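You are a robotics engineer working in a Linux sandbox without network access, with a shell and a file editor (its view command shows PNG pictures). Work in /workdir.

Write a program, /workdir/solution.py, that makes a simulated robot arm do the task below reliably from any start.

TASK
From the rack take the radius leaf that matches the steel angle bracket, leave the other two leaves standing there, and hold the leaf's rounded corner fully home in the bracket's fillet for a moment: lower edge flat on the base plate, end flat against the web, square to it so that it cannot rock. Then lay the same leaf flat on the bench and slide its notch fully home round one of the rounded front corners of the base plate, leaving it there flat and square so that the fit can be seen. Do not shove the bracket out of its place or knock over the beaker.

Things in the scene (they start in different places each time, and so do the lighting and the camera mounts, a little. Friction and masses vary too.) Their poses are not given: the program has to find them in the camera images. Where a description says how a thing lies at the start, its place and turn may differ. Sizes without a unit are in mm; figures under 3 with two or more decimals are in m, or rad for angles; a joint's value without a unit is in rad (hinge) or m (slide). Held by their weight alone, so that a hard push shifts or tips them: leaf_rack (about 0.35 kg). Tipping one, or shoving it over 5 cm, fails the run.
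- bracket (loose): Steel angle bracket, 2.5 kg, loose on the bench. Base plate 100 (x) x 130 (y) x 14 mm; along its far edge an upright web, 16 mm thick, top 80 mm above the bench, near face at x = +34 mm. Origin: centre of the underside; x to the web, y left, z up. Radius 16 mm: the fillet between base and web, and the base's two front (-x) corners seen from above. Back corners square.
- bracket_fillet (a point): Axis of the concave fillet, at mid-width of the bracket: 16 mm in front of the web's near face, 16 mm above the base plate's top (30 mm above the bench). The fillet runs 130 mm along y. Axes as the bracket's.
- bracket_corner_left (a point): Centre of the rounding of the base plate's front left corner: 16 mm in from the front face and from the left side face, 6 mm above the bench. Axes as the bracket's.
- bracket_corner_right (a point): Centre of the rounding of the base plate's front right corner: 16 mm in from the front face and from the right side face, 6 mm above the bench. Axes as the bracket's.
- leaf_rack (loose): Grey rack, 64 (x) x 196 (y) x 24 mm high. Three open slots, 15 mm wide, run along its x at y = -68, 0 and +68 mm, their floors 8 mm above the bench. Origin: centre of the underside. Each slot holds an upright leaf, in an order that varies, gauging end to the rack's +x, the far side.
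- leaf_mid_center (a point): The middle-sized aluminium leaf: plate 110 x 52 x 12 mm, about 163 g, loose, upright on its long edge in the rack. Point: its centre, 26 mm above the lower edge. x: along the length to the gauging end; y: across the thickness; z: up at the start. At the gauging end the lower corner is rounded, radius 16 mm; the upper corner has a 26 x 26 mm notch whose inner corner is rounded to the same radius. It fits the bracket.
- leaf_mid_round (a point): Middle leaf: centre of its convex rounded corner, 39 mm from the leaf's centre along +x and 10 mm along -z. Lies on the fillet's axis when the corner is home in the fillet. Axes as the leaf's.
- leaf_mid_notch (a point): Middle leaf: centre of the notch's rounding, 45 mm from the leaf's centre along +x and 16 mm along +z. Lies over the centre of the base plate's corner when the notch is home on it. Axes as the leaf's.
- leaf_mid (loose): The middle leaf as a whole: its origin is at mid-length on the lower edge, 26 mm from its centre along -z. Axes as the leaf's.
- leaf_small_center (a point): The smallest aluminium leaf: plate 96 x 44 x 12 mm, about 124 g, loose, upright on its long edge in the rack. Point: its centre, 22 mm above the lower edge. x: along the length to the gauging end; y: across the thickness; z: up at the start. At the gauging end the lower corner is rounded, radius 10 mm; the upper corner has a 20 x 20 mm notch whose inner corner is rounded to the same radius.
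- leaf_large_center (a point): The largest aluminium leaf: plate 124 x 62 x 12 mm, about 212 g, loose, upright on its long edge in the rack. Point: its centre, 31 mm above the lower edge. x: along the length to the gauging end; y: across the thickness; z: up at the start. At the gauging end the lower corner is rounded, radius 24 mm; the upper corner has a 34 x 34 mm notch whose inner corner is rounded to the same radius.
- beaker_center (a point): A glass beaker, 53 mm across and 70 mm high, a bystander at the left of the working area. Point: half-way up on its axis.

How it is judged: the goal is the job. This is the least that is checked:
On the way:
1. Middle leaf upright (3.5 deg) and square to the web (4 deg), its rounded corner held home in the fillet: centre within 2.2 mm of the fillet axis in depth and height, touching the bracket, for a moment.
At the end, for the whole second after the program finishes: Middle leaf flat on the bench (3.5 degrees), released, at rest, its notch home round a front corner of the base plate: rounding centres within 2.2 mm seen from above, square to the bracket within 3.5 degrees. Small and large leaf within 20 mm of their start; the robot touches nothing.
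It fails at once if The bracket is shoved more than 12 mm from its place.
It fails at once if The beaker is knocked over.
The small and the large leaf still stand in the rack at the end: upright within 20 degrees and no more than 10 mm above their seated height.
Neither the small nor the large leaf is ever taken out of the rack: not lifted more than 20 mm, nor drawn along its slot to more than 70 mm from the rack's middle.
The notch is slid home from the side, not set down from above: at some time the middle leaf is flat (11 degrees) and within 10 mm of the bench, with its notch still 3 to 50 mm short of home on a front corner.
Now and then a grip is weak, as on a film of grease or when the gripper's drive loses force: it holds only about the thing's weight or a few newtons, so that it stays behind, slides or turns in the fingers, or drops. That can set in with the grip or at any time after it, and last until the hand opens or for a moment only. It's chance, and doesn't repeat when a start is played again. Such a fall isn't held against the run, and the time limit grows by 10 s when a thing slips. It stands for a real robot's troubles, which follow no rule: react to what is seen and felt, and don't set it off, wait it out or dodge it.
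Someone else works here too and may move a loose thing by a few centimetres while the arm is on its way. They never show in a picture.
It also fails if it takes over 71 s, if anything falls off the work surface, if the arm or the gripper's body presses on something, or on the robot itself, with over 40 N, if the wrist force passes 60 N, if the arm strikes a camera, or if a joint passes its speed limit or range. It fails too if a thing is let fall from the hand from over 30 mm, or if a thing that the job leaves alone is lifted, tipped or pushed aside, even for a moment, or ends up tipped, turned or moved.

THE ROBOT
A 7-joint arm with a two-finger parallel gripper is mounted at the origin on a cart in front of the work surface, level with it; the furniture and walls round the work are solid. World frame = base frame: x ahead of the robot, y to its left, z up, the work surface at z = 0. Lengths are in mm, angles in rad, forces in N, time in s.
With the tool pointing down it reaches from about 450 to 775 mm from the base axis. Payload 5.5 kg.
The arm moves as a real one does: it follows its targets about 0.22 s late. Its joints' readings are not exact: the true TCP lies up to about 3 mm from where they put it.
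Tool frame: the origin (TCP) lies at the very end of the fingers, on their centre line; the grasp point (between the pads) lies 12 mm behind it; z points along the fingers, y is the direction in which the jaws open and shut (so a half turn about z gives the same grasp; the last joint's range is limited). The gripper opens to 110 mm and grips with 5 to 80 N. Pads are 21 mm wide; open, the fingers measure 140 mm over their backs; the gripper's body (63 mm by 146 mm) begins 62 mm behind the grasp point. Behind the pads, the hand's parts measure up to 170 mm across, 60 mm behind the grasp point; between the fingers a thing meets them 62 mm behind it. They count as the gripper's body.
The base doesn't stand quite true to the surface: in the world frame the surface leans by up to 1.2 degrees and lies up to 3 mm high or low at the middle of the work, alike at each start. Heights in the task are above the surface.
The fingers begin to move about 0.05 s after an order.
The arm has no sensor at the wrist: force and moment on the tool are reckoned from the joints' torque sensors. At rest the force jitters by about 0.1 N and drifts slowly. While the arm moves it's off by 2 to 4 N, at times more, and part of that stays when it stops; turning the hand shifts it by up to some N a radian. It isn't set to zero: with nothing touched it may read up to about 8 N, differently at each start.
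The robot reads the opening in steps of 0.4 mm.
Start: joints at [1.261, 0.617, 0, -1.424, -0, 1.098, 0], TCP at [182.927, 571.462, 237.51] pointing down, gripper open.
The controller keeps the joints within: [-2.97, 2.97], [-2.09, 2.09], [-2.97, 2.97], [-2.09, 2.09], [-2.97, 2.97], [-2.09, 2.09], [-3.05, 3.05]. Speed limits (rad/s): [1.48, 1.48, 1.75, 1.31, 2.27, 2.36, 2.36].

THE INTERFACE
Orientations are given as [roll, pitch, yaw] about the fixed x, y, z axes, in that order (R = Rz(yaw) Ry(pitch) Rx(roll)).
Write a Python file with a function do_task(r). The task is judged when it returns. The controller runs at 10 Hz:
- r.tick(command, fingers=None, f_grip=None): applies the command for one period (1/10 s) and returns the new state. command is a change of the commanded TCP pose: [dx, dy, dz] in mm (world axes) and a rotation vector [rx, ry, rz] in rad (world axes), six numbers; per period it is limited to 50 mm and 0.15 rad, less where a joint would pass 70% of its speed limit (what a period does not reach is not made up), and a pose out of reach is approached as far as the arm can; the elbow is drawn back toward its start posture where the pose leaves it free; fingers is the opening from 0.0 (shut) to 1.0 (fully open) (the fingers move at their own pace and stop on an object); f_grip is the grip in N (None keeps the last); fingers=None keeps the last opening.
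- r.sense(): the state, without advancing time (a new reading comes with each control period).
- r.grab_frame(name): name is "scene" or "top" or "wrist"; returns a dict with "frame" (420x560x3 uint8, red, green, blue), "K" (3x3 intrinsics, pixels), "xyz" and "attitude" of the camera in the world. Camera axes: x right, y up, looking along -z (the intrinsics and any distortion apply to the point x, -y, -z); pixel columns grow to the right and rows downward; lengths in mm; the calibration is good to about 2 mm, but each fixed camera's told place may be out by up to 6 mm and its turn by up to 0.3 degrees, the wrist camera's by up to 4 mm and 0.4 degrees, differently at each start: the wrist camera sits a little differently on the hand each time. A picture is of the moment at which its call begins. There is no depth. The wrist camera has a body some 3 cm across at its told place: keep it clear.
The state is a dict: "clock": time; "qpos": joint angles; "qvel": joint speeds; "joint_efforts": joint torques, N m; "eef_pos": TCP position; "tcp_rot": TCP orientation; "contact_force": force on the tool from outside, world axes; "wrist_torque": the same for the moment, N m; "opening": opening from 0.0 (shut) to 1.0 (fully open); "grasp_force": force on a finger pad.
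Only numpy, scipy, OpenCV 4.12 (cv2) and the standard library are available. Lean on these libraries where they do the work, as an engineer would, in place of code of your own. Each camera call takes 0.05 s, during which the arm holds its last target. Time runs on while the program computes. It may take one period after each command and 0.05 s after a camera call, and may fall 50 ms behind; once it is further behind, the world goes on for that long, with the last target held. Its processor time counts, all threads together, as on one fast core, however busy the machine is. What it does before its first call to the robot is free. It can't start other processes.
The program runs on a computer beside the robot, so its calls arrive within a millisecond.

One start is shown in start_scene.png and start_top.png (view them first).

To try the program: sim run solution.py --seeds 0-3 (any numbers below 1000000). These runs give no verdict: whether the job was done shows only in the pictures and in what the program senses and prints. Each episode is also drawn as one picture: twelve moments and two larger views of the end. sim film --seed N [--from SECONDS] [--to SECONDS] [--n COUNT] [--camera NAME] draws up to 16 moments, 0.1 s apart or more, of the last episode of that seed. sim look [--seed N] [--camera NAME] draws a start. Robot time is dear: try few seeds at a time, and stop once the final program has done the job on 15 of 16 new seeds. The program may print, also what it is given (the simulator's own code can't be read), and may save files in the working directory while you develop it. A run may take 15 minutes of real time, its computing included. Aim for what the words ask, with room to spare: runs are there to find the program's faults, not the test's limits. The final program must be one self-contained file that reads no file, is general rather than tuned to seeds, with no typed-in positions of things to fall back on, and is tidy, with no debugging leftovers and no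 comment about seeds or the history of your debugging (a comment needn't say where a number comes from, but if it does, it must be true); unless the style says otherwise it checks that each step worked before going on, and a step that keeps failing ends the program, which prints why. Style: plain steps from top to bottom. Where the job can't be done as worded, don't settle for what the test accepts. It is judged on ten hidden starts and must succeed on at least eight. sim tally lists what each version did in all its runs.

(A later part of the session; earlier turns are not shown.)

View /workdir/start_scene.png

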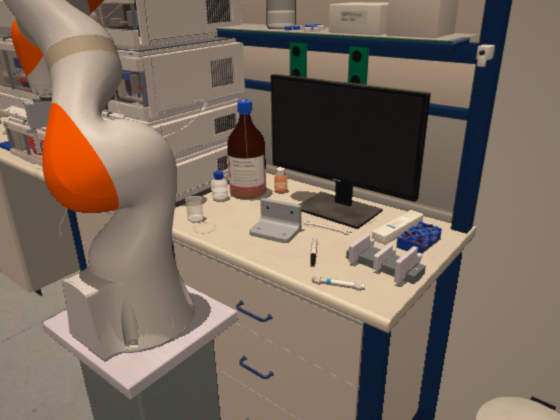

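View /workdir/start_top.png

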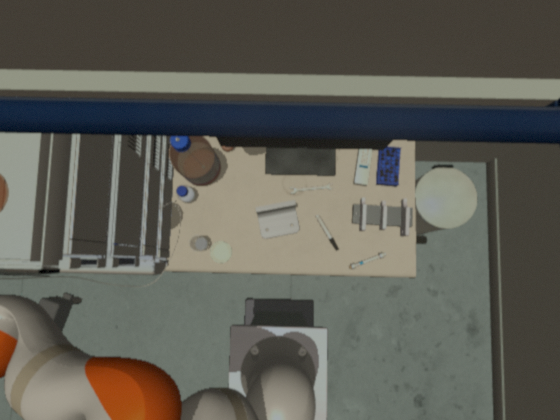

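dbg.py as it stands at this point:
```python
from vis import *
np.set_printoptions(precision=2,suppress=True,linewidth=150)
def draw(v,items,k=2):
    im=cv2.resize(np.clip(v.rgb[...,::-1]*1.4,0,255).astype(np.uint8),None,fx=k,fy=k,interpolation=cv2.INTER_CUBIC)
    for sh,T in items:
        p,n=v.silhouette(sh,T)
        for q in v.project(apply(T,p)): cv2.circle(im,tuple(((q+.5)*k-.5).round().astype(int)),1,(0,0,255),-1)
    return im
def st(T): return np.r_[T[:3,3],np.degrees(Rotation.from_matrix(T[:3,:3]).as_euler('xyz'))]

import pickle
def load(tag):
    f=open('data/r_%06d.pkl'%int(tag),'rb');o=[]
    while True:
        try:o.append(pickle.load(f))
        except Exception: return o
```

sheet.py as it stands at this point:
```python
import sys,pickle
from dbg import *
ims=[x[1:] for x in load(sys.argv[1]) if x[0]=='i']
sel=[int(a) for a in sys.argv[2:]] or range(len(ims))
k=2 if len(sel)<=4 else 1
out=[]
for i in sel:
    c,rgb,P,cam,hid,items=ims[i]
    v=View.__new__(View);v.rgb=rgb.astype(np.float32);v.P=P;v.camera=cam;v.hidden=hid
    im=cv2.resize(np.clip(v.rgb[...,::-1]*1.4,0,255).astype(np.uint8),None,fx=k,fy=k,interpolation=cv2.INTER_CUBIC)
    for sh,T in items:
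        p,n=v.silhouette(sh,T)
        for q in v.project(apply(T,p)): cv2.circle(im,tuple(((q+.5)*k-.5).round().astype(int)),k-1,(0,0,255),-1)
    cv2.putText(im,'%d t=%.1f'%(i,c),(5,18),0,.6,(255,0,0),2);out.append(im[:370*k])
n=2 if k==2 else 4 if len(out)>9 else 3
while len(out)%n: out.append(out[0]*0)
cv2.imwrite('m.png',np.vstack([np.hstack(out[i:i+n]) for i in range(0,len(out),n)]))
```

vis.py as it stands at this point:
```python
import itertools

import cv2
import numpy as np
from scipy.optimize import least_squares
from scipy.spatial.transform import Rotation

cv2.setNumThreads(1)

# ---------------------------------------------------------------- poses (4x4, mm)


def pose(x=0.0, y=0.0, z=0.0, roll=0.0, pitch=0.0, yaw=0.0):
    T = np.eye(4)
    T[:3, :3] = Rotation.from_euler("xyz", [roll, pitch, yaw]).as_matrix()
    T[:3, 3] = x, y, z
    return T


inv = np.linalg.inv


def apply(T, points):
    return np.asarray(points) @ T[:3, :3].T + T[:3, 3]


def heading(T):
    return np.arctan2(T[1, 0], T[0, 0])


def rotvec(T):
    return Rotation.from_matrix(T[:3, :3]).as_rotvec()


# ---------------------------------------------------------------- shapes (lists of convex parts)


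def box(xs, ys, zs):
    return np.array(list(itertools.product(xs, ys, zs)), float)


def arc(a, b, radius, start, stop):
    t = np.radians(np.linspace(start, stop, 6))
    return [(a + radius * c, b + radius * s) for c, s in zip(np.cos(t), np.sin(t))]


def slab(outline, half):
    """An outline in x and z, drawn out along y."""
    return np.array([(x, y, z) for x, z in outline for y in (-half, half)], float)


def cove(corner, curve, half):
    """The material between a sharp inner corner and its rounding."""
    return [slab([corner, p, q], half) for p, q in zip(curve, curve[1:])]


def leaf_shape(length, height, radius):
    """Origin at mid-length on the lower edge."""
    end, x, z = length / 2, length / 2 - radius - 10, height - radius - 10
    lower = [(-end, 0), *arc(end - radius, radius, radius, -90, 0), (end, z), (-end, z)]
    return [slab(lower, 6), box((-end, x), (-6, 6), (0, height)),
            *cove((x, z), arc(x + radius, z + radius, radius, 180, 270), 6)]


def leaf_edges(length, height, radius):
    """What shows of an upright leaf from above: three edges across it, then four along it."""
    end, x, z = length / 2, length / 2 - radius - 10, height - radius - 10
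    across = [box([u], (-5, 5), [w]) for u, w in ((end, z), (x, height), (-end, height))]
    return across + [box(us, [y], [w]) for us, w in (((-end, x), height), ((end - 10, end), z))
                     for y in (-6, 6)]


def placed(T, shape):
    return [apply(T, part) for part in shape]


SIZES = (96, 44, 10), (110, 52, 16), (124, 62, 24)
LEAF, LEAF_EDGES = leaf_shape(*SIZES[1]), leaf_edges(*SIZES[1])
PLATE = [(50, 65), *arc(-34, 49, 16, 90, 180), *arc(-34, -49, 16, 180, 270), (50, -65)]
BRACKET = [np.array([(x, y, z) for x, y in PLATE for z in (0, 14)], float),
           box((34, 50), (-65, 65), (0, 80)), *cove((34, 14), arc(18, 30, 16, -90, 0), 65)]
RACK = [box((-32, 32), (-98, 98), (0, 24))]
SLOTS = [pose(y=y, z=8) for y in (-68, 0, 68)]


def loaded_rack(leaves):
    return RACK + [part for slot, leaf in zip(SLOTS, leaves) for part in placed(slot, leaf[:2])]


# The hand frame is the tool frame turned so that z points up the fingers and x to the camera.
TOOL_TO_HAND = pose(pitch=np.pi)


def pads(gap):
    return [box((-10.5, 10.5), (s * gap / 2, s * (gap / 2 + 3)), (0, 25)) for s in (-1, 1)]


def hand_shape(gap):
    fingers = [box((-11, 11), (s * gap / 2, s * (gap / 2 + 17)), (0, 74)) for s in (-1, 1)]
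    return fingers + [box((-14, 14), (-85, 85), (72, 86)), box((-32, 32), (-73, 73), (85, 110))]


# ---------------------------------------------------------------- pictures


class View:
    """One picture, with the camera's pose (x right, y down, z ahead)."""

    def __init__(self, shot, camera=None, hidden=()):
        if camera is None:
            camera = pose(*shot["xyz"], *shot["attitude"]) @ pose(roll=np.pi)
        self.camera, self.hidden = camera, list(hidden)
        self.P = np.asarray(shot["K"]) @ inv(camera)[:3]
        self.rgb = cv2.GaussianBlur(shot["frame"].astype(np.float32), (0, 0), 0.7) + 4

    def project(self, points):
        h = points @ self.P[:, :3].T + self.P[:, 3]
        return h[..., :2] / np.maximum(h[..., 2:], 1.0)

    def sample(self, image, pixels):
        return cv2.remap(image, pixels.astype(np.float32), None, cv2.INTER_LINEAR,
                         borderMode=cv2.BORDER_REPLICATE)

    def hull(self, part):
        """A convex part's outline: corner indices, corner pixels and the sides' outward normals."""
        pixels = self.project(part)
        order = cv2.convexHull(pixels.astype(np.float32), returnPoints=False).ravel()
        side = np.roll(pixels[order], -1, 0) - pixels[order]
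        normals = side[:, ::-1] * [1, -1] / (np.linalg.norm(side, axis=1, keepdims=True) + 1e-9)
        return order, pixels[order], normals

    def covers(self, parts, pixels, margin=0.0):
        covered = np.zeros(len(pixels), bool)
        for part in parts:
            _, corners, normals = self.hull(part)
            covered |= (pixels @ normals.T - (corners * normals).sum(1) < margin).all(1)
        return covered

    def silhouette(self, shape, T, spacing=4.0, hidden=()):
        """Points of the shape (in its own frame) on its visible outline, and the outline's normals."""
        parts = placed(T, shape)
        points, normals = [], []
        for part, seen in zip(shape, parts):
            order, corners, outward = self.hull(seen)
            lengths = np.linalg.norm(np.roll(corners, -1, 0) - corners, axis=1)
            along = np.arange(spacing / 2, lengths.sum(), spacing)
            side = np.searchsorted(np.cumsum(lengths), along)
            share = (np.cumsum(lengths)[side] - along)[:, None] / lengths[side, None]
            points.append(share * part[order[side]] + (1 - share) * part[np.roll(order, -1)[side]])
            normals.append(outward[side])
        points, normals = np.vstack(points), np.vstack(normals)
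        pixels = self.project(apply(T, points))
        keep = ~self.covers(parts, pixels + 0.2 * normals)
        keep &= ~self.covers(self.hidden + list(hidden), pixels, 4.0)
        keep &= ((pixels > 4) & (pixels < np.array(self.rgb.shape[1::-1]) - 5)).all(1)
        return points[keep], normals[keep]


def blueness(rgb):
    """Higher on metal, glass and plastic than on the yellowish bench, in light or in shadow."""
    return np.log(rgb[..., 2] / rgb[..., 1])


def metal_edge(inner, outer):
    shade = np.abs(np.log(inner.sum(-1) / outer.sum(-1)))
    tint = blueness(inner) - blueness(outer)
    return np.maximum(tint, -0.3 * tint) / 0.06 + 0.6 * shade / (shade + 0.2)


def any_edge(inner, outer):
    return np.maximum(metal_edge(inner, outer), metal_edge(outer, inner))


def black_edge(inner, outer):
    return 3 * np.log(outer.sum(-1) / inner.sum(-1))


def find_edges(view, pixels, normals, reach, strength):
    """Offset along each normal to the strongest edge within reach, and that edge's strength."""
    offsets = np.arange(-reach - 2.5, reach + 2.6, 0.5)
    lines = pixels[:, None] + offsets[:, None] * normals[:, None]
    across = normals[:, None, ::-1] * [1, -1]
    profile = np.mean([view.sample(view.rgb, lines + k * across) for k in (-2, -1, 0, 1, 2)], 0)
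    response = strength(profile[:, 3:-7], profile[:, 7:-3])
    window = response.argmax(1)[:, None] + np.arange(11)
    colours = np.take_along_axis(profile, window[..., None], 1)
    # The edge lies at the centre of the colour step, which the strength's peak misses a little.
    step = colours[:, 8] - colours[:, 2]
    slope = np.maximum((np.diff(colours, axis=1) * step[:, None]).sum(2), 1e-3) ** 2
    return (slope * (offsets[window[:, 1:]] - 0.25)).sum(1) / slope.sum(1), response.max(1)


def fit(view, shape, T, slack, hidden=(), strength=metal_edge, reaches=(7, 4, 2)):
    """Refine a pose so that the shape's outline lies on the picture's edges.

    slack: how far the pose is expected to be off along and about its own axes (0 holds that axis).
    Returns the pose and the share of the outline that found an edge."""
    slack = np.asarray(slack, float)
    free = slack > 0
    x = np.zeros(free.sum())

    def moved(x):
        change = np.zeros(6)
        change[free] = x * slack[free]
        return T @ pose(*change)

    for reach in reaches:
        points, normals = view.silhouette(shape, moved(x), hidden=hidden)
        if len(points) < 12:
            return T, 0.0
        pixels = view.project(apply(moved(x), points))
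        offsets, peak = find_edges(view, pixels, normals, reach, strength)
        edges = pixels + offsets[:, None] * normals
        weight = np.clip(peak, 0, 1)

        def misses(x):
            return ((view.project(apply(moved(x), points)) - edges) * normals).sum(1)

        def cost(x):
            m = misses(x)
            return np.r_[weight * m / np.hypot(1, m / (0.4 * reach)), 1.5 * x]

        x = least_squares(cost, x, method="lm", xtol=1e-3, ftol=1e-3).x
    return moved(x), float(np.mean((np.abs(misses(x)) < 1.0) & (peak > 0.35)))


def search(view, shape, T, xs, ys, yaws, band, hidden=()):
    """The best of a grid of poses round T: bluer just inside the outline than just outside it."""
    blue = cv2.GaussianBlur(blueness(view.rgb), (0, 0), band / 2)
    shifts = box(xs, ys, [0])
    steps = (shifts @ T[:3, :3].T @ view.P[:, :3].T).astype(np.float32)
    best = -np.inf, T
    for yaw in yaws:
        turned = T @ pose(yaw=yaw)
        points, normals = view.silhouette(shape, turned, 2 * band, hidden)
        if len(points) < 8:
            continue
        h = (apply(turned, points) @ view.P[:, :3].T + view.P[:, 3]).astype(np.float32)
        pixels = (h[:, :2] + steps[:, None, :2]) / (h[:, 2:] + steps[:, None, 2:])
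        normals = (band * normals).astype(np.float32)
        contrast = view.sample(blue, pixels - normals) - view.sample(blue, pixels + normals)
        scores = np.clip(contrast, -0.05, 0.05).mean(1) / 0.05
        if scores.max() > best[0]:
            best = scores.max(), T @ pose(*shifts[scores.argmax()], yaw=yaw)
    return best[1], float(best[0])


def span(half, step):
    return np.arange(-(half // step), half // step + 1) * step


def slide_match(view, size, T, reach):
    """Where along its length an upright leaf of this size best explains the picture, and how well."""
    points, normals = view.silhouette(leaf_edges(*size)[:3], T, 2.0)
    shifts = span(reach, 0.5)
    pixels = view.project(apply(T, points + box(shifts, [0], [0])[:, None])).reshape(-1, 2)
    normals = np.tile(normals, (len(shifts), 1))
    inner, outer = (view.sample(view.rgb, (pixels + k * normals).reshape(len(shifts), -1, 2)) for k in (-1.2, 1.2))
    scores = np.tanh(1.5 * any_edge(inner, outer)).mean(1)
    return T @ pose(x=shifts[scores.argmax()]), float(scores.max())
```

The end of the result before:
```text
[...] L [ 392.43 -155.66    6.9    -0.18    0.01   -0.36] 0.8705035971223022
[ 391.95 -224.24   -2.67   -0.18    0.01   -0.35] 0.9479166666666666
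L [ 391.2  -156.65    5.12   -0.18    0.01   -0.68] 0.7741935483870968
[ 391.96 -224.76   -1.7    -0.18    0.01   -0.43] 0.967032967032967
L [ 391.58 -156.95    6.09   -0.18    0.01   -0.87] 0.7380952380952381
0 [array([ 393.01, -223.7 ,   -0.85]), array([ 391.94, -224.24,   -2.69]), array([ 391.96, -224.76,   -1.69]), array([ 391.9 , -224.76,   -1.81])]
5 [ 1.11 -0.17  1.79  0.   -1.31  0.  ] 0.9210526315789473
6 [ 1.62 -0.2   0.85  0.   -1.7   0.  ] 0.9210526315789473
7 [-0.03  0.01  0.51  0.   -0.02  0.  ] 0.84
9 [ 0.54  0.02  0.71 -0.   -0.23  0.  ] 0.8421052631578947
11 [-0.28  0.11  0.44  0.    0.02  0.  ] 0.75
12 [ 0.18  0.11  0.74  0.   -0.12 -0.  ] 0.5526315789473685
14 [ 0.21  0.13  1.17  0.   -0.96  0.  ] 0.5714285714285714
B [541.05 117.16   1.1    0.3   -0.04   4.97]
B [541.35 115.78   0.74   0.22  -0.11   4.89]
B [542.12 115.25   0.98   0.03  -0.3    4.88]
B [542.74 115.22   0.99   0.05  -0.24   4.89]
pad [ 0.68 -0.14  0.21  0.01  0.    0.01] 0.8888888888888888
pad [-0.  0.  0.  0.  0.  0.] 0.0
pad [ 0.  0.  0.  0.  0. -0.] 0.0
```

```bash
cd /workdir; python3 - <<'E'
s=open('vis.py').read()
a=s.index('def slide_match')
s=s[:a]+'''def edge_strength(view, edges, T, shifts):
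    """How clearly the straight edges of an upright leaf show, for each shift along its length."""
    points, normals = view.silhouette(edges, T, 2.0)
    if not len(points):
        return np.zeros(len(shifts))
    pixels = view.project(apply(T, points + box(shifts, [0], [0])[:, None]))
    inner, outer = (view.sample(view.rgb, pixels + k * normals) for k in (-1.2, 1.2))
    return np.tanh(1.5 * any_edge(inner, outer)).mean(1)


def slide_match(view, size, T, reach):
    """Where along its length an upright leaf of this size best explains the picture, and how well."""
    shifts = span(reach, 0.5)
    scores = edge_strength(view, leaf_edges(*size)[:3], T, shifts)
    return T @ pose(x=shifts[scores.argmax()]), float(scores.max())
'''
open('vis.py','w').write(s)
E
cat > main.py <<'E'


def track(view, shape, T, slack, hidden=(), reach=64):
    """The pose of a thing last seen at T, looked for round about if it is no longer there."""
    found, quality = fit(view, shape, T, slack, hidden)
    if quality < 0.7:
        rough = T
        for half, step in ((reach, 4), (12, 2)):
            rough, _ = search(view, shape, rough, span(half, step), span(half, step),
                              span(step / 10, step / 60), 3, hidden)
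        found, quality = max((found, quality), fit(view, shape, rough, slack, hidden),
                             key=lambda result: result[1])
    log('track', len(shape), found, quality); show(view, [(shape, found)])  #DEV
    return found, quality


# ---------------------------------------------------------------- the arm


class Failure(Exception):
    """The job cannot go on."""


class Dropped(Exception):
    """The leaf is no longer where the hand had it."""


def wrist(T):
    return apply(T, [0, 0, 284])


def reachable(T, margin=0.0):
    """Whether the elbow can fold far enough, with the wrist clear of monitor, bottle and instruments."""
    x, y, _ = wrist(T)
    return np.hypot(x, y) >= 420 + margin and x <= 630 and y <= 290 and x + y <= 770


def in_reach(T):
    """T moved outward as far as the elbow needs."""
    outward = wrist(T)[:2]
    radius = np.linalg.norm(outward)
    return pose(*(outward / radius * max(0.0, 422 - radius))) @ T


class Arm:
    def __init__(self, r):
        self.r = r
        self.state = r.sense()
        self.target = self.hand
        self.told_mount = self.mount = None

    @property
    def hand(self):
        return pose(*self.state["eef_pos"], *self.state["tcp_rot"]) @ TOOL_TO_HAND

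    @property
    def gap(self):
        return FULL_GAP * self.state["opening"]

    def tick(self, target=None, gap=None):
        target = self.target if target is None else target
        command = np.r_[target[:3, 3] - self.target[:3, 3], rotvec(target @ inv(self.target))]
        self.state = self.r.tick(command, None if gap is None else gap / FULL_GAP, GRIP_FORCE)
        self.target = target

    def move(self, goal, speed=280.0, gap=None):
        """Send the hand to goal on an arc round the base, without waiting for it to arrive."""
        def polar(T):
            x, y, z = T[:3, 3]
            return np.r_[np.hypot(x, y), np.arctan2(y, x), z,
                         Rotation.from_matrix(T[:3, :3]).as_euler("xyz")]

        start = polar(self.target)
        d = polar(goal) - start
        length = np.linalg.norm([d[0], d[1] * start[0], d[2]]) + 284 * np.hypot(d[3], d[4])
        ticks = int(10 * max(length / speed, abs(d[5]) / 1.2, abs(d[5] - d[1]) / 1.3)) + 1
        rates = np.convolve(np.ones(ticks), np.ones(min(ticks, 3)))
        for share in np.cumsum(rates) / rates.sum():
            radius, bearing, *rest = start + share * d
            self.tick(pose(radius * np.cos(bearing), radius * np.sin(bearing), *rest), gap)

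    def go(self, goal, speed=280.0, gap=None):
        """Move to goal and come to rest there."""
        for _ in range(3):
            self.move(goal, speed, gap)
            for count in range(12):
                before = self.hand
                self.tick()
                if count and close(before, self.hand, 0.4, 0.003):
                    break
            if close(goal, self.hand, 2.0, 0.015):
                return
            log('resync', goal, self.hand)  #DEV
            self.target = self.hand
        raise Failure("the arm cannot reach where it has to go")

    def rise(self, height, speed=280.0):
        """Straight up until the fingertips are this high."""
        self.move(pose(z=max(0.0, height - self.target[2, 3])) @ self.target, speed)

    def jaws(self, gap):
        self.tick(gap=gap)
        for _ in range(10):
            before = self.gap
            self.tick()
            if abs(self.gap - before) < 0.5:
                break

    def touch(self, direction, travel):
        """Creep until something pushes back, then rest lightly against it. False if nothing does."""
        history = [np.dot(self.state["contact_force"], direction)]
        begin = self.hand  #DEV
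        for _ in range(round(travel / CREEP) + 3):
            self.tick(pose(*(CREEP * direction)) @ self.target)
            history.append(np.dot(self.state["contact_force"], direction))
            if max(history[-6:]) - history[-1] > TOUCH_FORCE:
                lag = (self.target[:3, 3] - self.hand[:3, 3]) @ direction
                self.tick(pose(*((0.1 - lag) * direction)) @ self.target)
                history.append(np.dot(self.state["contact_force"], direction))  #DEV
                self.tick()
                log('  touch', direction, (self.hand[:3,3]-begin[:3,3])@direction, history[0]-np.r_[history[-6:], np.dot(self.state["contact_force"], direction)])  #DEV
                return True
        log('  NO touch', direction, history[0]-np.array(history))  #DEV
        return False

    def calibrate(self):
        """Find how the wrist camera really sits, from where it sees the open pads."""
        for _ in range(3):
            view = View(self.r.grab_frame("wrist"))
            seen, quality = fit(view, pads(FULL_GAP), self.hand, [3, 3, 3, 0.003, 0.003, 0.003],
                                strength=black_edge, reaches=(14, 7, 3, 2))
            log('cal', inv(self.hand) @ seen, quality); show(view, [(pads(FULL_GAP), seen)])  #DEV
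            if quality > 0.6 and close(seen, self.hand, 10, 0.02):
                self.told_mount, self.mount = inv(self.hand) @ view.camera, inv(seen) @ view.camera
                return
            self.go(self.target @ pose(x=-20, yaw=-0.25))
        raise Failure("the wrist camera does not see the pads")

    def look(self):
        shot = self.r.grab_frame("wrist")
        hand = told_camera(shot) @ inv(self.told_mount)
        return View(shot, hand @ self.mount, placed(hand, hand_shape(self.gap)))


# ---------------------------------------------------------------- what is known of the bench


class Bench:
    """The bracket, the rack, and a map of where other things lie."""

    ORIGIN, CELL, CELLS = np.array([250.0, -500.0]), 2.0, (250, 475)

    def __init__(self, top):
        self.bracket, bracket_score = search(top, BRACKET[:2], pose(500, 80), span(160, 7),
                                             span(250, 7), span(0.85, 0.12), 1.5)
        self.rack, rack_score = search(top, LOADED_RACK, pose(490, -200), span(160, 7),
                                       span(210, 7), span(0.75, 0.12), 1.5)
        log('top', self.bracket, bracket_score, self.rack, rack_score)  #DEV
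        if bracket_score < 0.4 or rack_score < 0.25:
            raise Failure("the top camera does not show both the bracket and the rack")
        self.taken = np.zeros(self.CELLS, bool)

    @property
    def height(self):
        return self.bracket[2, 3]

    def see_bracket(self, view, hidden=()):
        found, quality = track(view, BRACKET, self.bracket, [4, 4, 2, 0, 0, 0.04], hidden)
        if quality > 0.5:
            self.bracket = found
        return quality > 0.5

    def see_rack(self, view):
        rough, score = search(view, LOADED_RACK, self.rack, span(64, 4), span(64, 4),
                              span(0.3, 0.06), 3)
        found, quality = fit(view, RACK, rough, [4, 4, 2, 0, 0, 0.04], placed(rough, LOADED_RACK[1:]))
        log('rack', found, score, quality); show(view, [(RACK, found)])  #DEV
        if quality > 0.6:
            self.rack = found
        return quality > 0.6

    def see_clutter(self, view, hidden=()):
        """Mark what does not have the bench's colour, except the bracket and what is hidden."""
        cells = np.moveaxis(np.indices(self.CELLS), 0, -1) * self.CELL + self.ORIGIN
        pixels = view.project(np.dstack([cells, np.full(self.CELLS, self.height)]))
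        known, ignored = (np.zeros(view.rgb.shape[:2], np.uint8) for _ in range(2))
        for mask, parts in ((known, view.hidden + list(hidden)), (ignored, placed(self.bracket, BRACKET))):
            for part in parts:
                cv2.fillConvexPoly(mask, view.hull(part)[1].astype(np.int32), 1)
            cv2.dilate(mask, np.ones((13, 13)), mask)
        known = 1 - known
        known[[0, -1]] = known[:, [0, -1]] = 0
        known, ignored = (view.sample(mask, pixels) > 0 for mask in (known, ignored))
        blue = view.sample(cv2.GaussianBlur(blueness(view.rgb), (0, 0), 1.5), pixels)
        bright = view.sample(view.rgb[..., 1], pixels)
        sample = known & ~ignored & (cells[..., 0] > BENCH_FRONT)
        blue -= np.median(blue[sample])
        odd = (blue > 0.017) | (blue < -0.08) | (bright < 0.25 * np.median(bright[sample]))
        self.taken[known] = (odd & ~ignored)[known]
        self.taken[cells[..., 0] < BENCH_FRONT] = False

    def room(self):
        """Two functions of points: the distance to anything, and to anything that may be tall."""
        def distances(mask):
            field = self.CELL * cv2.distanceTransform(1 - mask, cv2.DIST_L2, 5)

            def lookup(points):
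                cells = np.round((points[:, :2] - self.ORIGIN) / self.CELL).astype(int)
                return field[tuple(np.clip(cells, 0, np.array(self.CELLS) - 1).T)]
            return lookup

        def draw(mask, points):
            cells = np.round((points[:, :2] - self.ORIGIN) / self.CELL).astype(np.int32)
            cv2.fillConvexPoly(mask, cv2.convexHull(cells[:, ::-1].copy()), 1)

        low = cv2.morphologyEx(self.taken.astype(np.uint8), cv2.MORPH_OPEN, np.ones((2, 2)))
        draw(low, apply(self.rack, box((-64, 64), (-98, 98), [0])))
        tall = cv2.morphologyEx(low, cv2.MORPH_OPEN, cv2.getStructuringElement(cv2.MORPH_ELLIPSE, (13, 13)))
        draw(tall, apply(self.bracket, BRACKET[1]))
        _w(('map', low, tall, self.bracket))  #DEV
        return distances(low), distances(tall)


# ---------------------------------------------------------------- planning


def is_flat(leaf):
    return abs(leaf[2, 1]) > 0.7


def down_face(leaf):
    """+1 if a flat leaf lies on its +y face, else -1."""
    return -np.sign(leaf[2, 1])


def upright_grasp(leaf, lean):
    return leaf @ pose(CENTROID_X, 0, GRIP_HEIGHT, pitch=lean)


def flat_grasp(leaf, lean):
    """The hand across the width of a flat leaf, its fingertips just clear of the bench."""
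    x, y, z = apply(leaf, [-10, 0, 26])
    return pose(x, y, z - 2.5 + 10.5 * abs(np.sin(lean)), 0, lean, heading(leaf))


def tipped(leaf):
    """A flat leaf raised on its lower edge until it leans just past its balance."""
    side = down_face(leaf)
    return leaf @ pose(y=6 * side, roll=side * (np.pi / 2 - TIP_ANGLE)) @ pose(y=-6 * side)


def least_lean(grasp, leaves, margin=0.0):
    """The smallest lean of the hand about its jaws that reaches the leaf in all these poses."""
    for lean in np.radians([0, -5, 5, -10, 10, -15, 15]):
        if all(reachable(grasp(leaf, lean), margin) for leaf in leaves):
            return lean
    return None


def plan_corner(bench, held=None, face=None):
    """Choose the corner, the way round it and the place to lay the leaf with the most room.

    held: the upright leaf's pose in the hand; or face: the face that it already lies on.
    Returns the home pose and the laying pose, both in the bracket's frame."""
    to_any, to_tall = bench.room()

    def crowding(leaf, hands):
        points = apply(leaf, FOOTPRINT)
        cost = max(0.0, 14 - to_any(points).min()) ** 2 + 0.3 * max(0.0, BENCH_FRONT - points[:, 0].min())
        cost += 1000 * (apply(leaf, [CENTROID_X, 0, 26])[0] < BENCH_FRONT + 30)
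        for hand in hands:
            body = apply(hand, BODY)
            body = body[body[:, 2] < bench.height + 84]
            cost += 2 * max(0.0, 8 - to_tall(body).min(initial=99)) ** 2 + 1000 * (not reachable(hand))
        return cost

    options = []
    for home in HOMES:
        leaves = [bench.bracket @ home, bench.bracket @ home @ RUN_UP]
        lean = least_lean(flat_grasp, leaves)
        if lean is None or face not in (None, down_face(home)):
            continue
        cost = max(crowding(leaf, [flat_grasp(leaf, lean)]) for leaf in leaves) + 30 * abs(lean)
        log('  home', home, cost, lean)  #DEV
        if held is None:
            options.append((cost, home, None))
            continue
        for dx, dz in itertools.product((0, -15, -30, -50, -75), (0, -15, 15, -30, 30, -50, 50, 75)):
            spot = home @ RUN_UP @ pose(x=dx, z=dz)
            beside = np.abs(apply(spot, FOOTPRINT)[:, :2]) - (50, 65)
            if (dx or dz) and beside.max(1).min() < 7:
                continue
            leaf = bench.bracket @ spot
            lean = least_lean(flat_grasp, [leaf, *leaves])
            if lean is not None:
                hand = tipped(leaf) @ inv(held)
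                hands = hand, pose(*(LOWERING * leaf[:3, 2])) @ hand, flat_grasp(leaf, lean)
                options.append((cost + crowding(leaf, hands) + 2 * np.hypot(dx, dz) ** 0.5, home, spot))
    cost, home, spot = min(options, key=lambda option: option[0], default=(np.inf, None, None))
    log('plan', cost, home, spot if spot is None else inv(home @ RUN_UP) @ spot)  #DEV
    if cost >= 1000:
        raise Failure("neither front corner of the bracket can be reached")
    return home, spot


# ---------------------------------------------------------------- the steps


def survey_bracket(arm, bench):
    """Swing round the instrument stack and look at the bracket and what lies about it."""
    arm.move(pose(125, 325, 350, yaw=1.2))
    arm.move(pose(307, 168, 350, yaw=0.5))
    x, y, _ = bench.bracket[:3, 3]
    for back, height in ((20, 230), (50, 190), (0, 260)):
        arm.go(in_reach(pose(min(x - back, 510), min(y, 130), height)))
        view = arm.look()
        if bench.see_bracket(view):
            bench.see_clutter(view)
            return
    raise Failure("the bracket is not to be seen")


def choose_leaf(arm, bench):
    """The pose of the middle-sized leaf: the order of sizes that best explains all three slots."""
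    for back, height in ((25, 165), (10, 135), (35, 190)):
        arm.go(in_reach(bench.rack @ pose(-back, 0, height)))
        view = arm.look()
        if not bench.see_rack(view):
            continue
        matches = [[slide_match(view, size, bench.rack @ slot, 10) for size in SIZES] for slot in SLOTS]
        scores = np.zeros(3)
        for order in itertools.permutations(range(3)):
            total = sum(matches[slot][size][1] for slot, size in enumerate(order))
            scores[order.index(1)] = max(scores[order.index(1)], total)
        log('sizes', np.array([[m[1] for m in row] for row in matches]).ravel(), scores)  #DEV
        if scores.max() > np.median(scores) + 0.15:
            bench.see_clutter(view)
            return matches[scores.argmax()][1][0]
    raise Failure("the leaves in the rack cannot be told apart")


def see_upright(view, leaf, reach):
    leaf, score = slide_match(view, SIZES[1], leaf, reach)
    leaf, quality = fit(view, LEAF_EDGES, leaf, [2, 3, 0, 0, 0, 0.03], strength=any_edge, reaches=(6, 3, 2))
    log('upright', leaf, score, quality); show(view, [(LEAF_EDGES, leaf)])  #DEV
    return leaf if quality > 0.35 else None


def grip_upright(arm, leaf):
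    """Close on a standing leaf; returns its pose in the hand."""
    arm.jaws(0)
    if abs(arm.gap - 12) > 2:
        raise Dropped
    along, _, up = (inv(arm.hand) @ leaf)[:3, 3]
    held = pose(along, 0, up, pitch=rotvec(inv(arm.hand) @ leaf)[1])
    view = arm.look()
    leaf, quality = fit(view, LEAF_EDGES, arm.hand @ held, [2, 0, 2, 0, 0, 0], strength=any_edge, reaches=(4, 2))
    log('gripped', arm.gap, held, inv(arm.hand) @ leaf, quality); show(view, [(LEAF_EDGES, leaf)])  #DEV
    return inv(arm.hand) @ leaf


def still_held(arm, view, held, nose=True):
    """Whether the upright leaf sits in the hand as it did: its cross edges show where they should."""
    if arm.gap < 8:
        raise Dropped
    shifts = span(6, 0.5)
    seen = [edge_strength(view, [edge], arm.hand @ held, shifts) for edge in LEAF_EDGES[0 if nose else 1:2]]
    log('held', arm.state['grasp_force'], *[(float(shifts[s.argmax()]), round(float(s.max()),2), round(float(s[np.abs(shifts) <= 1].max()),2), round(float(np.median(s)),2)) for s in seen]); show(view, [(LEAF_EDGES, arm.hand @ held)])  #DEV
    return all(s[np.abs(shifts) <= 1].max() > min(0.45, 0.7 * s.max()) for s in seen)


def pick_upright(arm, bench, leaf):
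    """Take the standing leaf by its middle and lift it to carrying height; returns its pose in the hand."""
    racked = (np.abs((inv(bench.rack) @ leaf)[:2, 3]) < (60, 90)).all()
    for _ in range(TRIES + 1):
        lean = least_lean(upright_grasp, [leaf, bench.bracket @ IN_FILLET @ pose(x=-STAND_OFF)], 15)
        if lean is None:
            raise Failure("the leaf or the fillet is out of reach")
        arm.go(pose(z=52) @ upright_grasp(leaf, lean), gap=46)
        view, expected, rack = arm.look(), leaf, bench.rack
        if racked:
            if not bench.see_rack(view):
                raise Dropped
            if not close(rack, bench.rack, 6, 0.05):
                leaf = bench.rack @ inv(rack) @ leaf
                bench.see_clutter(view)
                continue
        leaf = see_upright(view, leaf, 8)
        if leaf is None:
            raise Dropped
        if not close(leaf, expected, 10, 0.1):
            continue
        arm.go(upright_grasp(leaf, lean), 150)
        leaf = see_upright(arm.look(), leaf, 3)
        if leaf is None:
            raise Dropped
        arm.go(upright_grasp(leaf, lean))
        held = grip_upright(arm, leaf)
        gripped = arm.target
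        for lift in (12, CARRY - leaf[2, 3]):
            arm.go(pose(z=lift) @ gripped, 180)
            if not still_held(arm, arm.look(), held):
                break
        else:
            return held
        print("The leaf slipped as it was lifted: setting it back.")
        arm.go(gripped, 60)
        arm.jaws(46)
    raise Failure("the leaf keeps slipping as it is lifted")


def regrip_on_plate(arm, bench, held):
    """Stand a slipped leaf on the base plate, let it settle, and take it afresh."""
    print("The leaf slipped in the fingers: gripping it again on the base plate.")
    leaf = bench.bracket @ IN_FILLET @ pose(x=-STAND_OFF)
    if arm.hand[2, 3] > (leaf @ inv(held))[2, 3] + 32:
        arm.go(pose(z=30) @ leaf @ inv(held), 120)
    arm.go(pose(z=1) @ leaf @ inv(held), 35)
    arm.jaws(30)
    seen = see_upright(arm.look(), leaf, 12)
    if seen is None:
        raise Dropped
    arm.go(upright_grasp(seen, -rotvec(held)[1]), 60)
    return grip_upright(arm, seen)


def gauge_fillet(arm, bench, held):
    """Hold the rounded corner home in the fillet; returns the leaf's pose in the hand."""
    for _ in range(TRIES):
        above = pose(z=CARRY - 14) @ bench.bracket @ IN_FILLET @ pose(x=-STAND_OFF)
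        arm.go(in_reach(above @ inv(held)))
        view, bracket = arm.look(), bench.bracket
        steady, leaf = still_held(arm, view, held), placed(arm.hand @ held, LEAF)
        if bench.see_bracket(view, leaf):
            bench.see_clutter(view, leaf)
            if close(bracket, bench.bracket, 10, 0.08):
                break
    else:
        raise Failure("the bracket is not to be seen from above the fillet")

    for _ in range(TRIES):
        if not steady:
            held = regrip_on_plate(arm, bench, held)
        arm.go(bench.bracket @ IN_FILLET @ pose(-6, 0, 5) @ inv(held), 130)
        view = arm.look()
        steady = still_held(arm, view, held, nose=False)
        if not bench.see_bracket(view, placed(arm.hand @ held, LEAF)):
            raise Failure("the bracket is not to be seen from close by")
        if not steady:
            continue
        home = bench.bracket @ IN_FILLET
        arm.go(home @ pose(-3, 0, 3) @ inv(held))
        steady = arm.touch(DOWN, 7) and arm.touch(home[:3, 0], 6) and arm.touch(DOWN, 1.5)
        for _ in range(6):
            arm.tick()
        view = arm.look()
        off = (inv(home) @ arm.hand @ held)[:3, 3]
        log('FILLET', steady, off, arm.state['contact_force'])  #DEV
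        steady = still_held(arm, view, held, nose=False) and steady
        bench.see_bracket(view, placed(arm.hand @ held, LEAF))  #DEV
        if steady and abs(off[0]) < 2 and abs(off[2]) < 3.5:
            held = inv(arm.hand) @ pose(z=-off[2]) @ arm.hand @ held
            arm.move(pose(*(2 * -DOWN - 6 * home[:3, 0])) @ arm.target, 60)
            return held
        steady = False
    raise Failure("the leaf does not go home in the fillet")


def lay_flat(arm, bench, held):
    """Stand the leaf leaning on one pad and draw that finger away, so that it lowers the leaf."""
    home, spot = plan_corner(bench, held)
    leaf = bench.bracket @ spot
    leaning = tipped(leaf) @ inv(held)
    arm.rise(CARRY + 12)
    arm.move(pose(z=CARRY - 12) @ leaning)
    arm.go(pose(z=28) @ leaning, 200)
    view, bracket = arm.look(), bench.bracket
    steady = still_held(arm, view, held)
    if bench.see_bracket(view, placed(arm.hand @ held, LEAF)) and not close(bracket, bench.bracket, 6, 0.06):
        bench.see_clutter(view, placed(arm.hand @ held, LEAF))
        return None
    arm.go(pose(z=2) @ leaning, 120 if steady else 35)
    arm.touch(DOWN, 4)
    if arm.gap < 8:
        raise Dropped
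    for gap in np.linspace(15, 44, 8):
        arm.tick(gap=gap)
    tip = apply(arm.target, [0, 22 * down_face(leaf), 0])
    arm.move(pose(*(LOWERING * leaf[:3, 2])) @ pose(z=bench.height + 15 - tip[2]) @ arm.target, 30)
    for _ in range(3):
        arm.tick()
    arm.move(pose(z=15) @ arm.target)
    return leaf, home


def see_flat(view, bench, leaf, reach=24):
    """The flat leaf and the bracket from one picture, so that the camera's errors cancel between them."""
    bench.see_bracket(view, placed(leaf, LEAF))
    leaf = pose(z=bench.height + 6 - leaf[2, 3]) @ leaf
    hidden = placed(bench.bracket, BRACKET)
    leaf, quality = track(view, LEAF, leaf, [4, 0, 4, 0, 0.05, 0], hidden, reach)
    if quality < 0.5:
        raise Dropped
    return leaf


def slide_home(arm, bench, leaf, home):
    """Slide the flat leaf's notch round the corner, let go, and check the fit from above."""
    for attempt in range(TRIES + 1):
        lean = least_lean(flat_grasp, [leaf, bench.bracket @ home, bench.bracket @ home @ RUN_UP])
        if lean is None:
            raise Failure("the flat leaf or its corner is out of reach")
        arm.go(pose(z=40) @ flat_grasp(leaf, lean), gap=72)
        leaf = see_flat(arm.look(), bench, leaf)
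        log('CORNER', inv(bench.bracket @ home) @ leaf @ pose(45,0,42) @ pose(-45,0,-42), notch_miss(bench, leaf, home))  #DEV
        if attempt and notch_miss(bench, leaf, home) < 1.3 and close(leaf, bench.bracket @ home, 3, 0.025):
            return
        if attempt == TRIES:
            break
        arm.go(pose(z=14) @ flat_grasp(leaf, lean), 150)
        arm.go(flat_grasp(leaf, lean), 80)
        arm.jaws(0)
        if abs(arm.gap - 52) < 3:
            push_home(arm, bench, see_flat(arm.look(), bench, leaf), home)
            leaf = see_flat(arm.look(), bench, bench.bracket @ home)
        arm.jaws(72)
        arm.rise(bench.height + 25, 150)
    raise Failure("the notch does not go home on the corner")


def notch_miss(bench, leaf, home):
    return np.linalg.norm((apply(leaf, NOTCH) - apply(bench.bracket @ home, NOTCH))[:2])


def push_home(arm, bench, leaf, home):
    """With the flat leaf in the jaws: bring it to the run-up if need be, then slide it in by touch."""
    held = inv(arm.hand) @ leaf
    along, _, across = (inv(bench.bracket @ home) @ leaf)[:3, 3]
    if not (-35 < along < 2 and -30 < across < 2 and close(leaf, bench.bracket @ home, 40, 0.2)):
        start = bench.bracket @ home @ RUN_UP
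        lift = pose(z=25 if close(leaf, start, 110, 0.3) else CARRY)
        arm.move(lift @ arm.target, 150)
        arm.move(lift @ start @ inv(held), 200)
        arm.go(pose(z=1.5) @ start @ inv(held), 100)
        if arm.gap < 45:
            raise Dropped
        arm.touch(DOWN, 3)
        held = inv(arm.hand) @ see_flat(arm.look(), bench, start)
    skim = pose(z=arm.hand[2, 3] + 0.3 - (bench.bracket @ home @ inv(held))[2, 3])
    for short in (4, 2):
        arm.go(skim @ bench.bracket @ home @ pose(x=-short, z=-short) @ inv(held), 40)
        held = inv(arm.hand) @ see_flat(arm.look(), bench, arm.hand @ held)
        skim = pose(z=arm.hand[2, 3] - (bench.bracket @ home @ inv(held))[2, 3])
    goal = bench.bracket @ home
    for axis, travel in ((2, 4), (0, 4), (2, 1)):
        arm.touch(goal[:3, axis], travel)


def do_task(r):
    arm = Arm(r)
    try:
        top = View(r.grab_frame("top"))
        arm.calibrate()
        bench = Bench(top)
        survey_bracket(arm, bench)
        leaf = choose_leaf(arm, bench)
        held = pick_upright(arm, bench, leaf)
        held = gauge_fillet(arm, bench, held)
        leaf, home = lay_flat(arm, bench, held)
        slide_home(arm, bench, leaf, home)
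        arm.rise(CARRY)
        print("Done.")
    except Failure as why:
        print("Stopped:", why)
    except Dropped:  #DEV
        print("DROPPED"); arm.jaws(90); arm.rise(200); arm.go(arm.target); show(arm.look(), [])  #DEV
E
python3 - <<'E'
s=open('/workdir/vis.py').read()
s=s.replace('''            camera = pose(*shot["xyz"], *shot["attitude"]) @ pose(roll=np.pi)''','''            camera = told_camera(shot)''')
s=s.replace('''class View:''','''def told_camera(shot):
    return pose(*shot["xyz"], *shot["attitude"]) @ pose(roll=np.pi)


class View:''')
s=s.replace('''# ---------------------------------------------------------------- shapes''','''def close(A, B, distance, angle):
    change = inv(A) @ B
    return np.linalg.norm(change[:3, 3]) < distance and np.linalg.norm(rotvec(change)) < angle


# ---------------------------------------------------------------- shapes''')
s=s.replace('''cv2.setNumThreads(1)
''','''cv2.setNumThreads(1)

TRIES = 3
FULL_GAP = 110.0
GRIP_FORCE = 15.0            # N: light, so that the leaf slides in the pads before anything is forced
TOUCH_FORCE = 4.0            # N: a rise in force that counts as contact
CREEP = 0.3                  # mm per period while feeling for contact
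CARRY = 100.0                # height of the leaf's lower edge while it is carried
STAND_OFF = 10.0             # room left to the web while the leaf comes down
GRIP_HEIGHT = 24.0           # fingertips above the upright leaf's lower edge
CENTROID_X = -6.0            # of the leaf, from its mid-length
TIP_ANGLE = np.radians(20)   # the leaf's balance is lost at 14 degrees
LOWERING = 34.0              # how far the finger draws away to let the leaf down
BENCH_FRONT = 332.0          # x of the bench's front edge, with a margin
DOWN = np.array([0.0, 0.0, -1.0])
''')
s=s.replace('''def loaded_rack(leaves):
    return RACK + [part for slot, leaf in zip(SLOTS, leaves) for part in placed(slot, leaf[:2])]
''','''LOADED_RACK = RACK + [part for slot in SLOTS for part in placed(slot, LEAF[:2])]

# The leaf's goals in the bracket's frame: in the fillet, and the four ways round a front corner.
NOTCH = np.array([45.0, 0.0, 42.0])
IN_FILLET = pose(-21, 0, 14)
HOMES = [pose(-34, 49 * side, 6, roll * side, 0, yaw * side) @ pose(*-NOTCH)
         for side in (-1, 1) for roll, yaw in ((np.pi / 2, 0), (-np.pi / 2, -np.pi / 2))]
RUN_UP = pose(x=-13, z=-11)

# What a flat leaf and the open fingers beside it cover, and the underside of the hand's body.
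FOOTPRINT = np.vstack([box(np.linspace(-55, 29, 15), [0], np.linspace(0, 52, 10)),
                       box(np.linspace(34, 55, 5), [0], np.linspace(0, 26, 6)),
                       box(np.linspace(-21, 1, 5), [0], np.linspace(-27, 79, 19))])
BODY = box(np.linspace(-32, 32, 7), np.linspace(-85, 85, 15), [72])
''').replace('''for y in (-68, 0, 68)]


LOADED''','''for y in (-68, 0, 68)]
LOADED''')
s=s.replace('''    shifts = box(xs, ys, [0])
    steps = (shifts @ T[:3, :3].T @ view.P[:, :3].T).astype(np.float32)''','''    shifts = box(xs, ys, [0])
    steps = (shifts @ view.P[:, :3].T).astype(np.float32)''').replace("        turned = T @ pose(yaw=yaw)\n","        turned = pose(*T[:3, 3], yaw=yaw) @ pose(*-T[:3, 3]) @ T\n").replace("T @ pose(*shifts[scores.argmax()], yaw=yaw)","pose(*shifts[scores.argmax()]) @ turned")
open('/workdir/vis.py','w').write(s)
E
cat > build.sh <<'E'
cat vis.py main.py dev.py > run1.py
cat vis.py main.py | grep -v '#DEV$' > solution.py
E
sh build.sh; python3 -c "
from dbg import *
for h in HOMES: print(st(h), h[:3,0],h[:3,2])"; sim run run1.py --seeds 1 | tee o.txt; python3 sheet.py $(grep -o 'tag [0-9]*' o.txt | cut -c5-)
```

```text
[-79. -91.   6. -90.   0.   0.] [1. 0. 0.] [0. 1. 0.]
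[-76. -94.   6.  90.   0.  90.] [0. 1. 0.] [ 1. -0.  0.]
[-79.  91.   6.  90.   0.   0.] [1. 0. 0.] [ 0. -1.  0.]
[-76.  94.   6. -90.   0. -90.] [ 0. -1.  0.] [1. 0. 0.]
seed 1: ran (40.89 s, 0.54 s of it while the program computed)
  peaks (forces smoothed over 0.04 s; joint_speed as a share of its limit): {'wrist_N': 22.12, 'joint_speed': 0.5}
  printed:
    tag 019654
    0.1 cal [-1.14  2.91  1.86  0.    0.    0.01] 0.92
    0.3 top [542.   122.     0.     0.     0.     6.88] 0.89 [ 392. -221.    0.    0.    0.    0.] 0.66
    4.3 track 7 [540.02 117.05   0.37   0.     0.     4.91] 0.96
    6.9 rack [ 392.62 -223.73   -0.72    0.      0.     -0.49] 0.53 0.9
    6.9 sizes [0.42 0.27 0.3  0.29 0.32 0.61 0.39 0.71 0.55] [1.27 1.29 1.75]
    8.3 rack [ 391.19 -224.06   -2.14    0.      0.     -0.47] 0.25 0.95
    8.3 upright [ 392.05 -156.45    7.28    0.      0.     -0.63] 0.7 0.67
    9.5 upright [ 390.95 -156.81    7.28    0.      0.     -0.6 ] 0.47 0.71
    10.2 gripped 11.91 [  8.06   0.   -23.4    0.    -5.     0.  ] [  8.16   0.   -22.62  -0.    -5.    -0.  ] 0.62
    10.9 held 15.0 (0.0, 0.67, 0.67, 0.23) (-0.5, 0.42, 0.42, 0.22)
    12.2 held 15.0 (3.5, 0.87, 0.58, 0.3) (-0.5, 0.38, 0.38, 0.21)
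    14.0 held 15.0 (0.5, 0.59, 0.59, 0.15) (-0.5, 0.43, 0.43, 0.25)
    14.0 track 7 [540.92 115.91   1.08   0.     0.     4.81] 0.97
    15.4 held 15.0 (-0.5, 0.45, 0.45, 0.2)
    15.4 track 7 [541.12 115.33   1.13   0.     0.     4.84] 0.97
    17.6   touch [ 0.  0. -1.] 3.65 [ 0.59  0.95  0.88  0.9   7.47 17.25 13.61]
    19.1   touch [1.   0.08 0.  ] 3.09 [-0.39 -0.57 -0.74  2.96  6.35  8.92  5.23]
    19.6   touch [ 0.  0. -1.] 0.04 [ 0.   -1.55  3.35 10.28  4.48]
    20.2 FILLET True [-0.03  0.02 -0.55] [-8.72 -4.5   8.43]
    20.2 held 15.0 (0.0, 0.43, 0.43, 0.2)
    20.2 track 7 [541.09 115.27   1.14   0.     0.     4.84] 0.96
    20.5   home [-79. -91.   6. -90.   0.   0.] 196.0 0.0
    20.5   home [-76. -94.   6.  90.   0.  90.] 0.0 0.0
    20.5   home [-79.  91.   6.  90.   0.   0.] 144.0 0.0
    20.5   home [-76.  94.   6. -90.   0. -90.] 0.0 0.0
    20.5 plan 0.0 [-76. -94.   6.  90.   0.  90.] [0. 0. 0. 0. 0. 0.]
    23.9 held 15.0 (2.5, 0.71, 0.4, 0.15) (0.0, 0.41, 0.41, 0.21)
    23.9 track 7 [541.22 115.19   1.53   0.     0.     4.97] 0.95
    26.4   touch [ 0.  0. -1.] 2.17 [ 0.04 -0.07 -0.03  1.06  6.83 13.23 10.68]
    30.2 track 7 [541.72 115.11   2.55   0.     0.     5.24] 0.92
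    30.3 track 7 [456.54   0.62   8.55  90.     0.    95.18] 0.73
    30.3 CORNER [-12.23   0.   -19.28   0.    -0.07  -0.  ] 22.82
    32.3 track 7 [541.87 115.13   3.01   0.     0.     5.16] 0.76
    32.3 track 7 [457.05   0.66   9.01  90.    -0.    95.3 ] 0.93
    33.4 track 7 [542.24 115.36   3.15   0.     0.     4.87] 1.0
    33.4 track 7 [470.84  10.32   9.15  90.01  -0.    95.16] 0.92
    34.0 track 7 [542.28 115.38   3.02   0.     0.     4.86] 1.0
    34.0 track 7 [472.54  13.26   9.02  90.01  -0.    94.63] 0.94
    35.6   touch [1.   0.08 0.  ] 3.48 [0.15 1.78 2.77 3.66 4.37 4.76 2.96]
    37.2   NO touch [-0.08  1.    0.  ] [ 0.   -0.35  0.43  0.5   0.56  0.36  0.39  0.12  1.44  1.46  1.57  1.84  1.84  1.94  2.04  2.19  2.01]
    37.8   NO touch [1.   0.08 0.  ] [0.   0.03 1.1  1.88 1.91 1.78 1.84]
    37.8 track 7 [542.63 115.49   2.72   0.     0.     5.16] 1.0
    37.8 track 7 [476.23  14.47   8.72  90.     0.    95.92] 0.97
    39.3 track 7 [542.22 115.2    1.5    0.     0.     5.52] 1.0
    39.3 track 7 [475.88  14.14   7.5   90.     0.    96.22] 0.88
    39.3 CORNER [-0.22  0.    0.25  0.    0.7  -0.  ] 0.42
    Done.
seed 1 drawn, picture: /workdir/pics/film_10_1.png
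1 run
```

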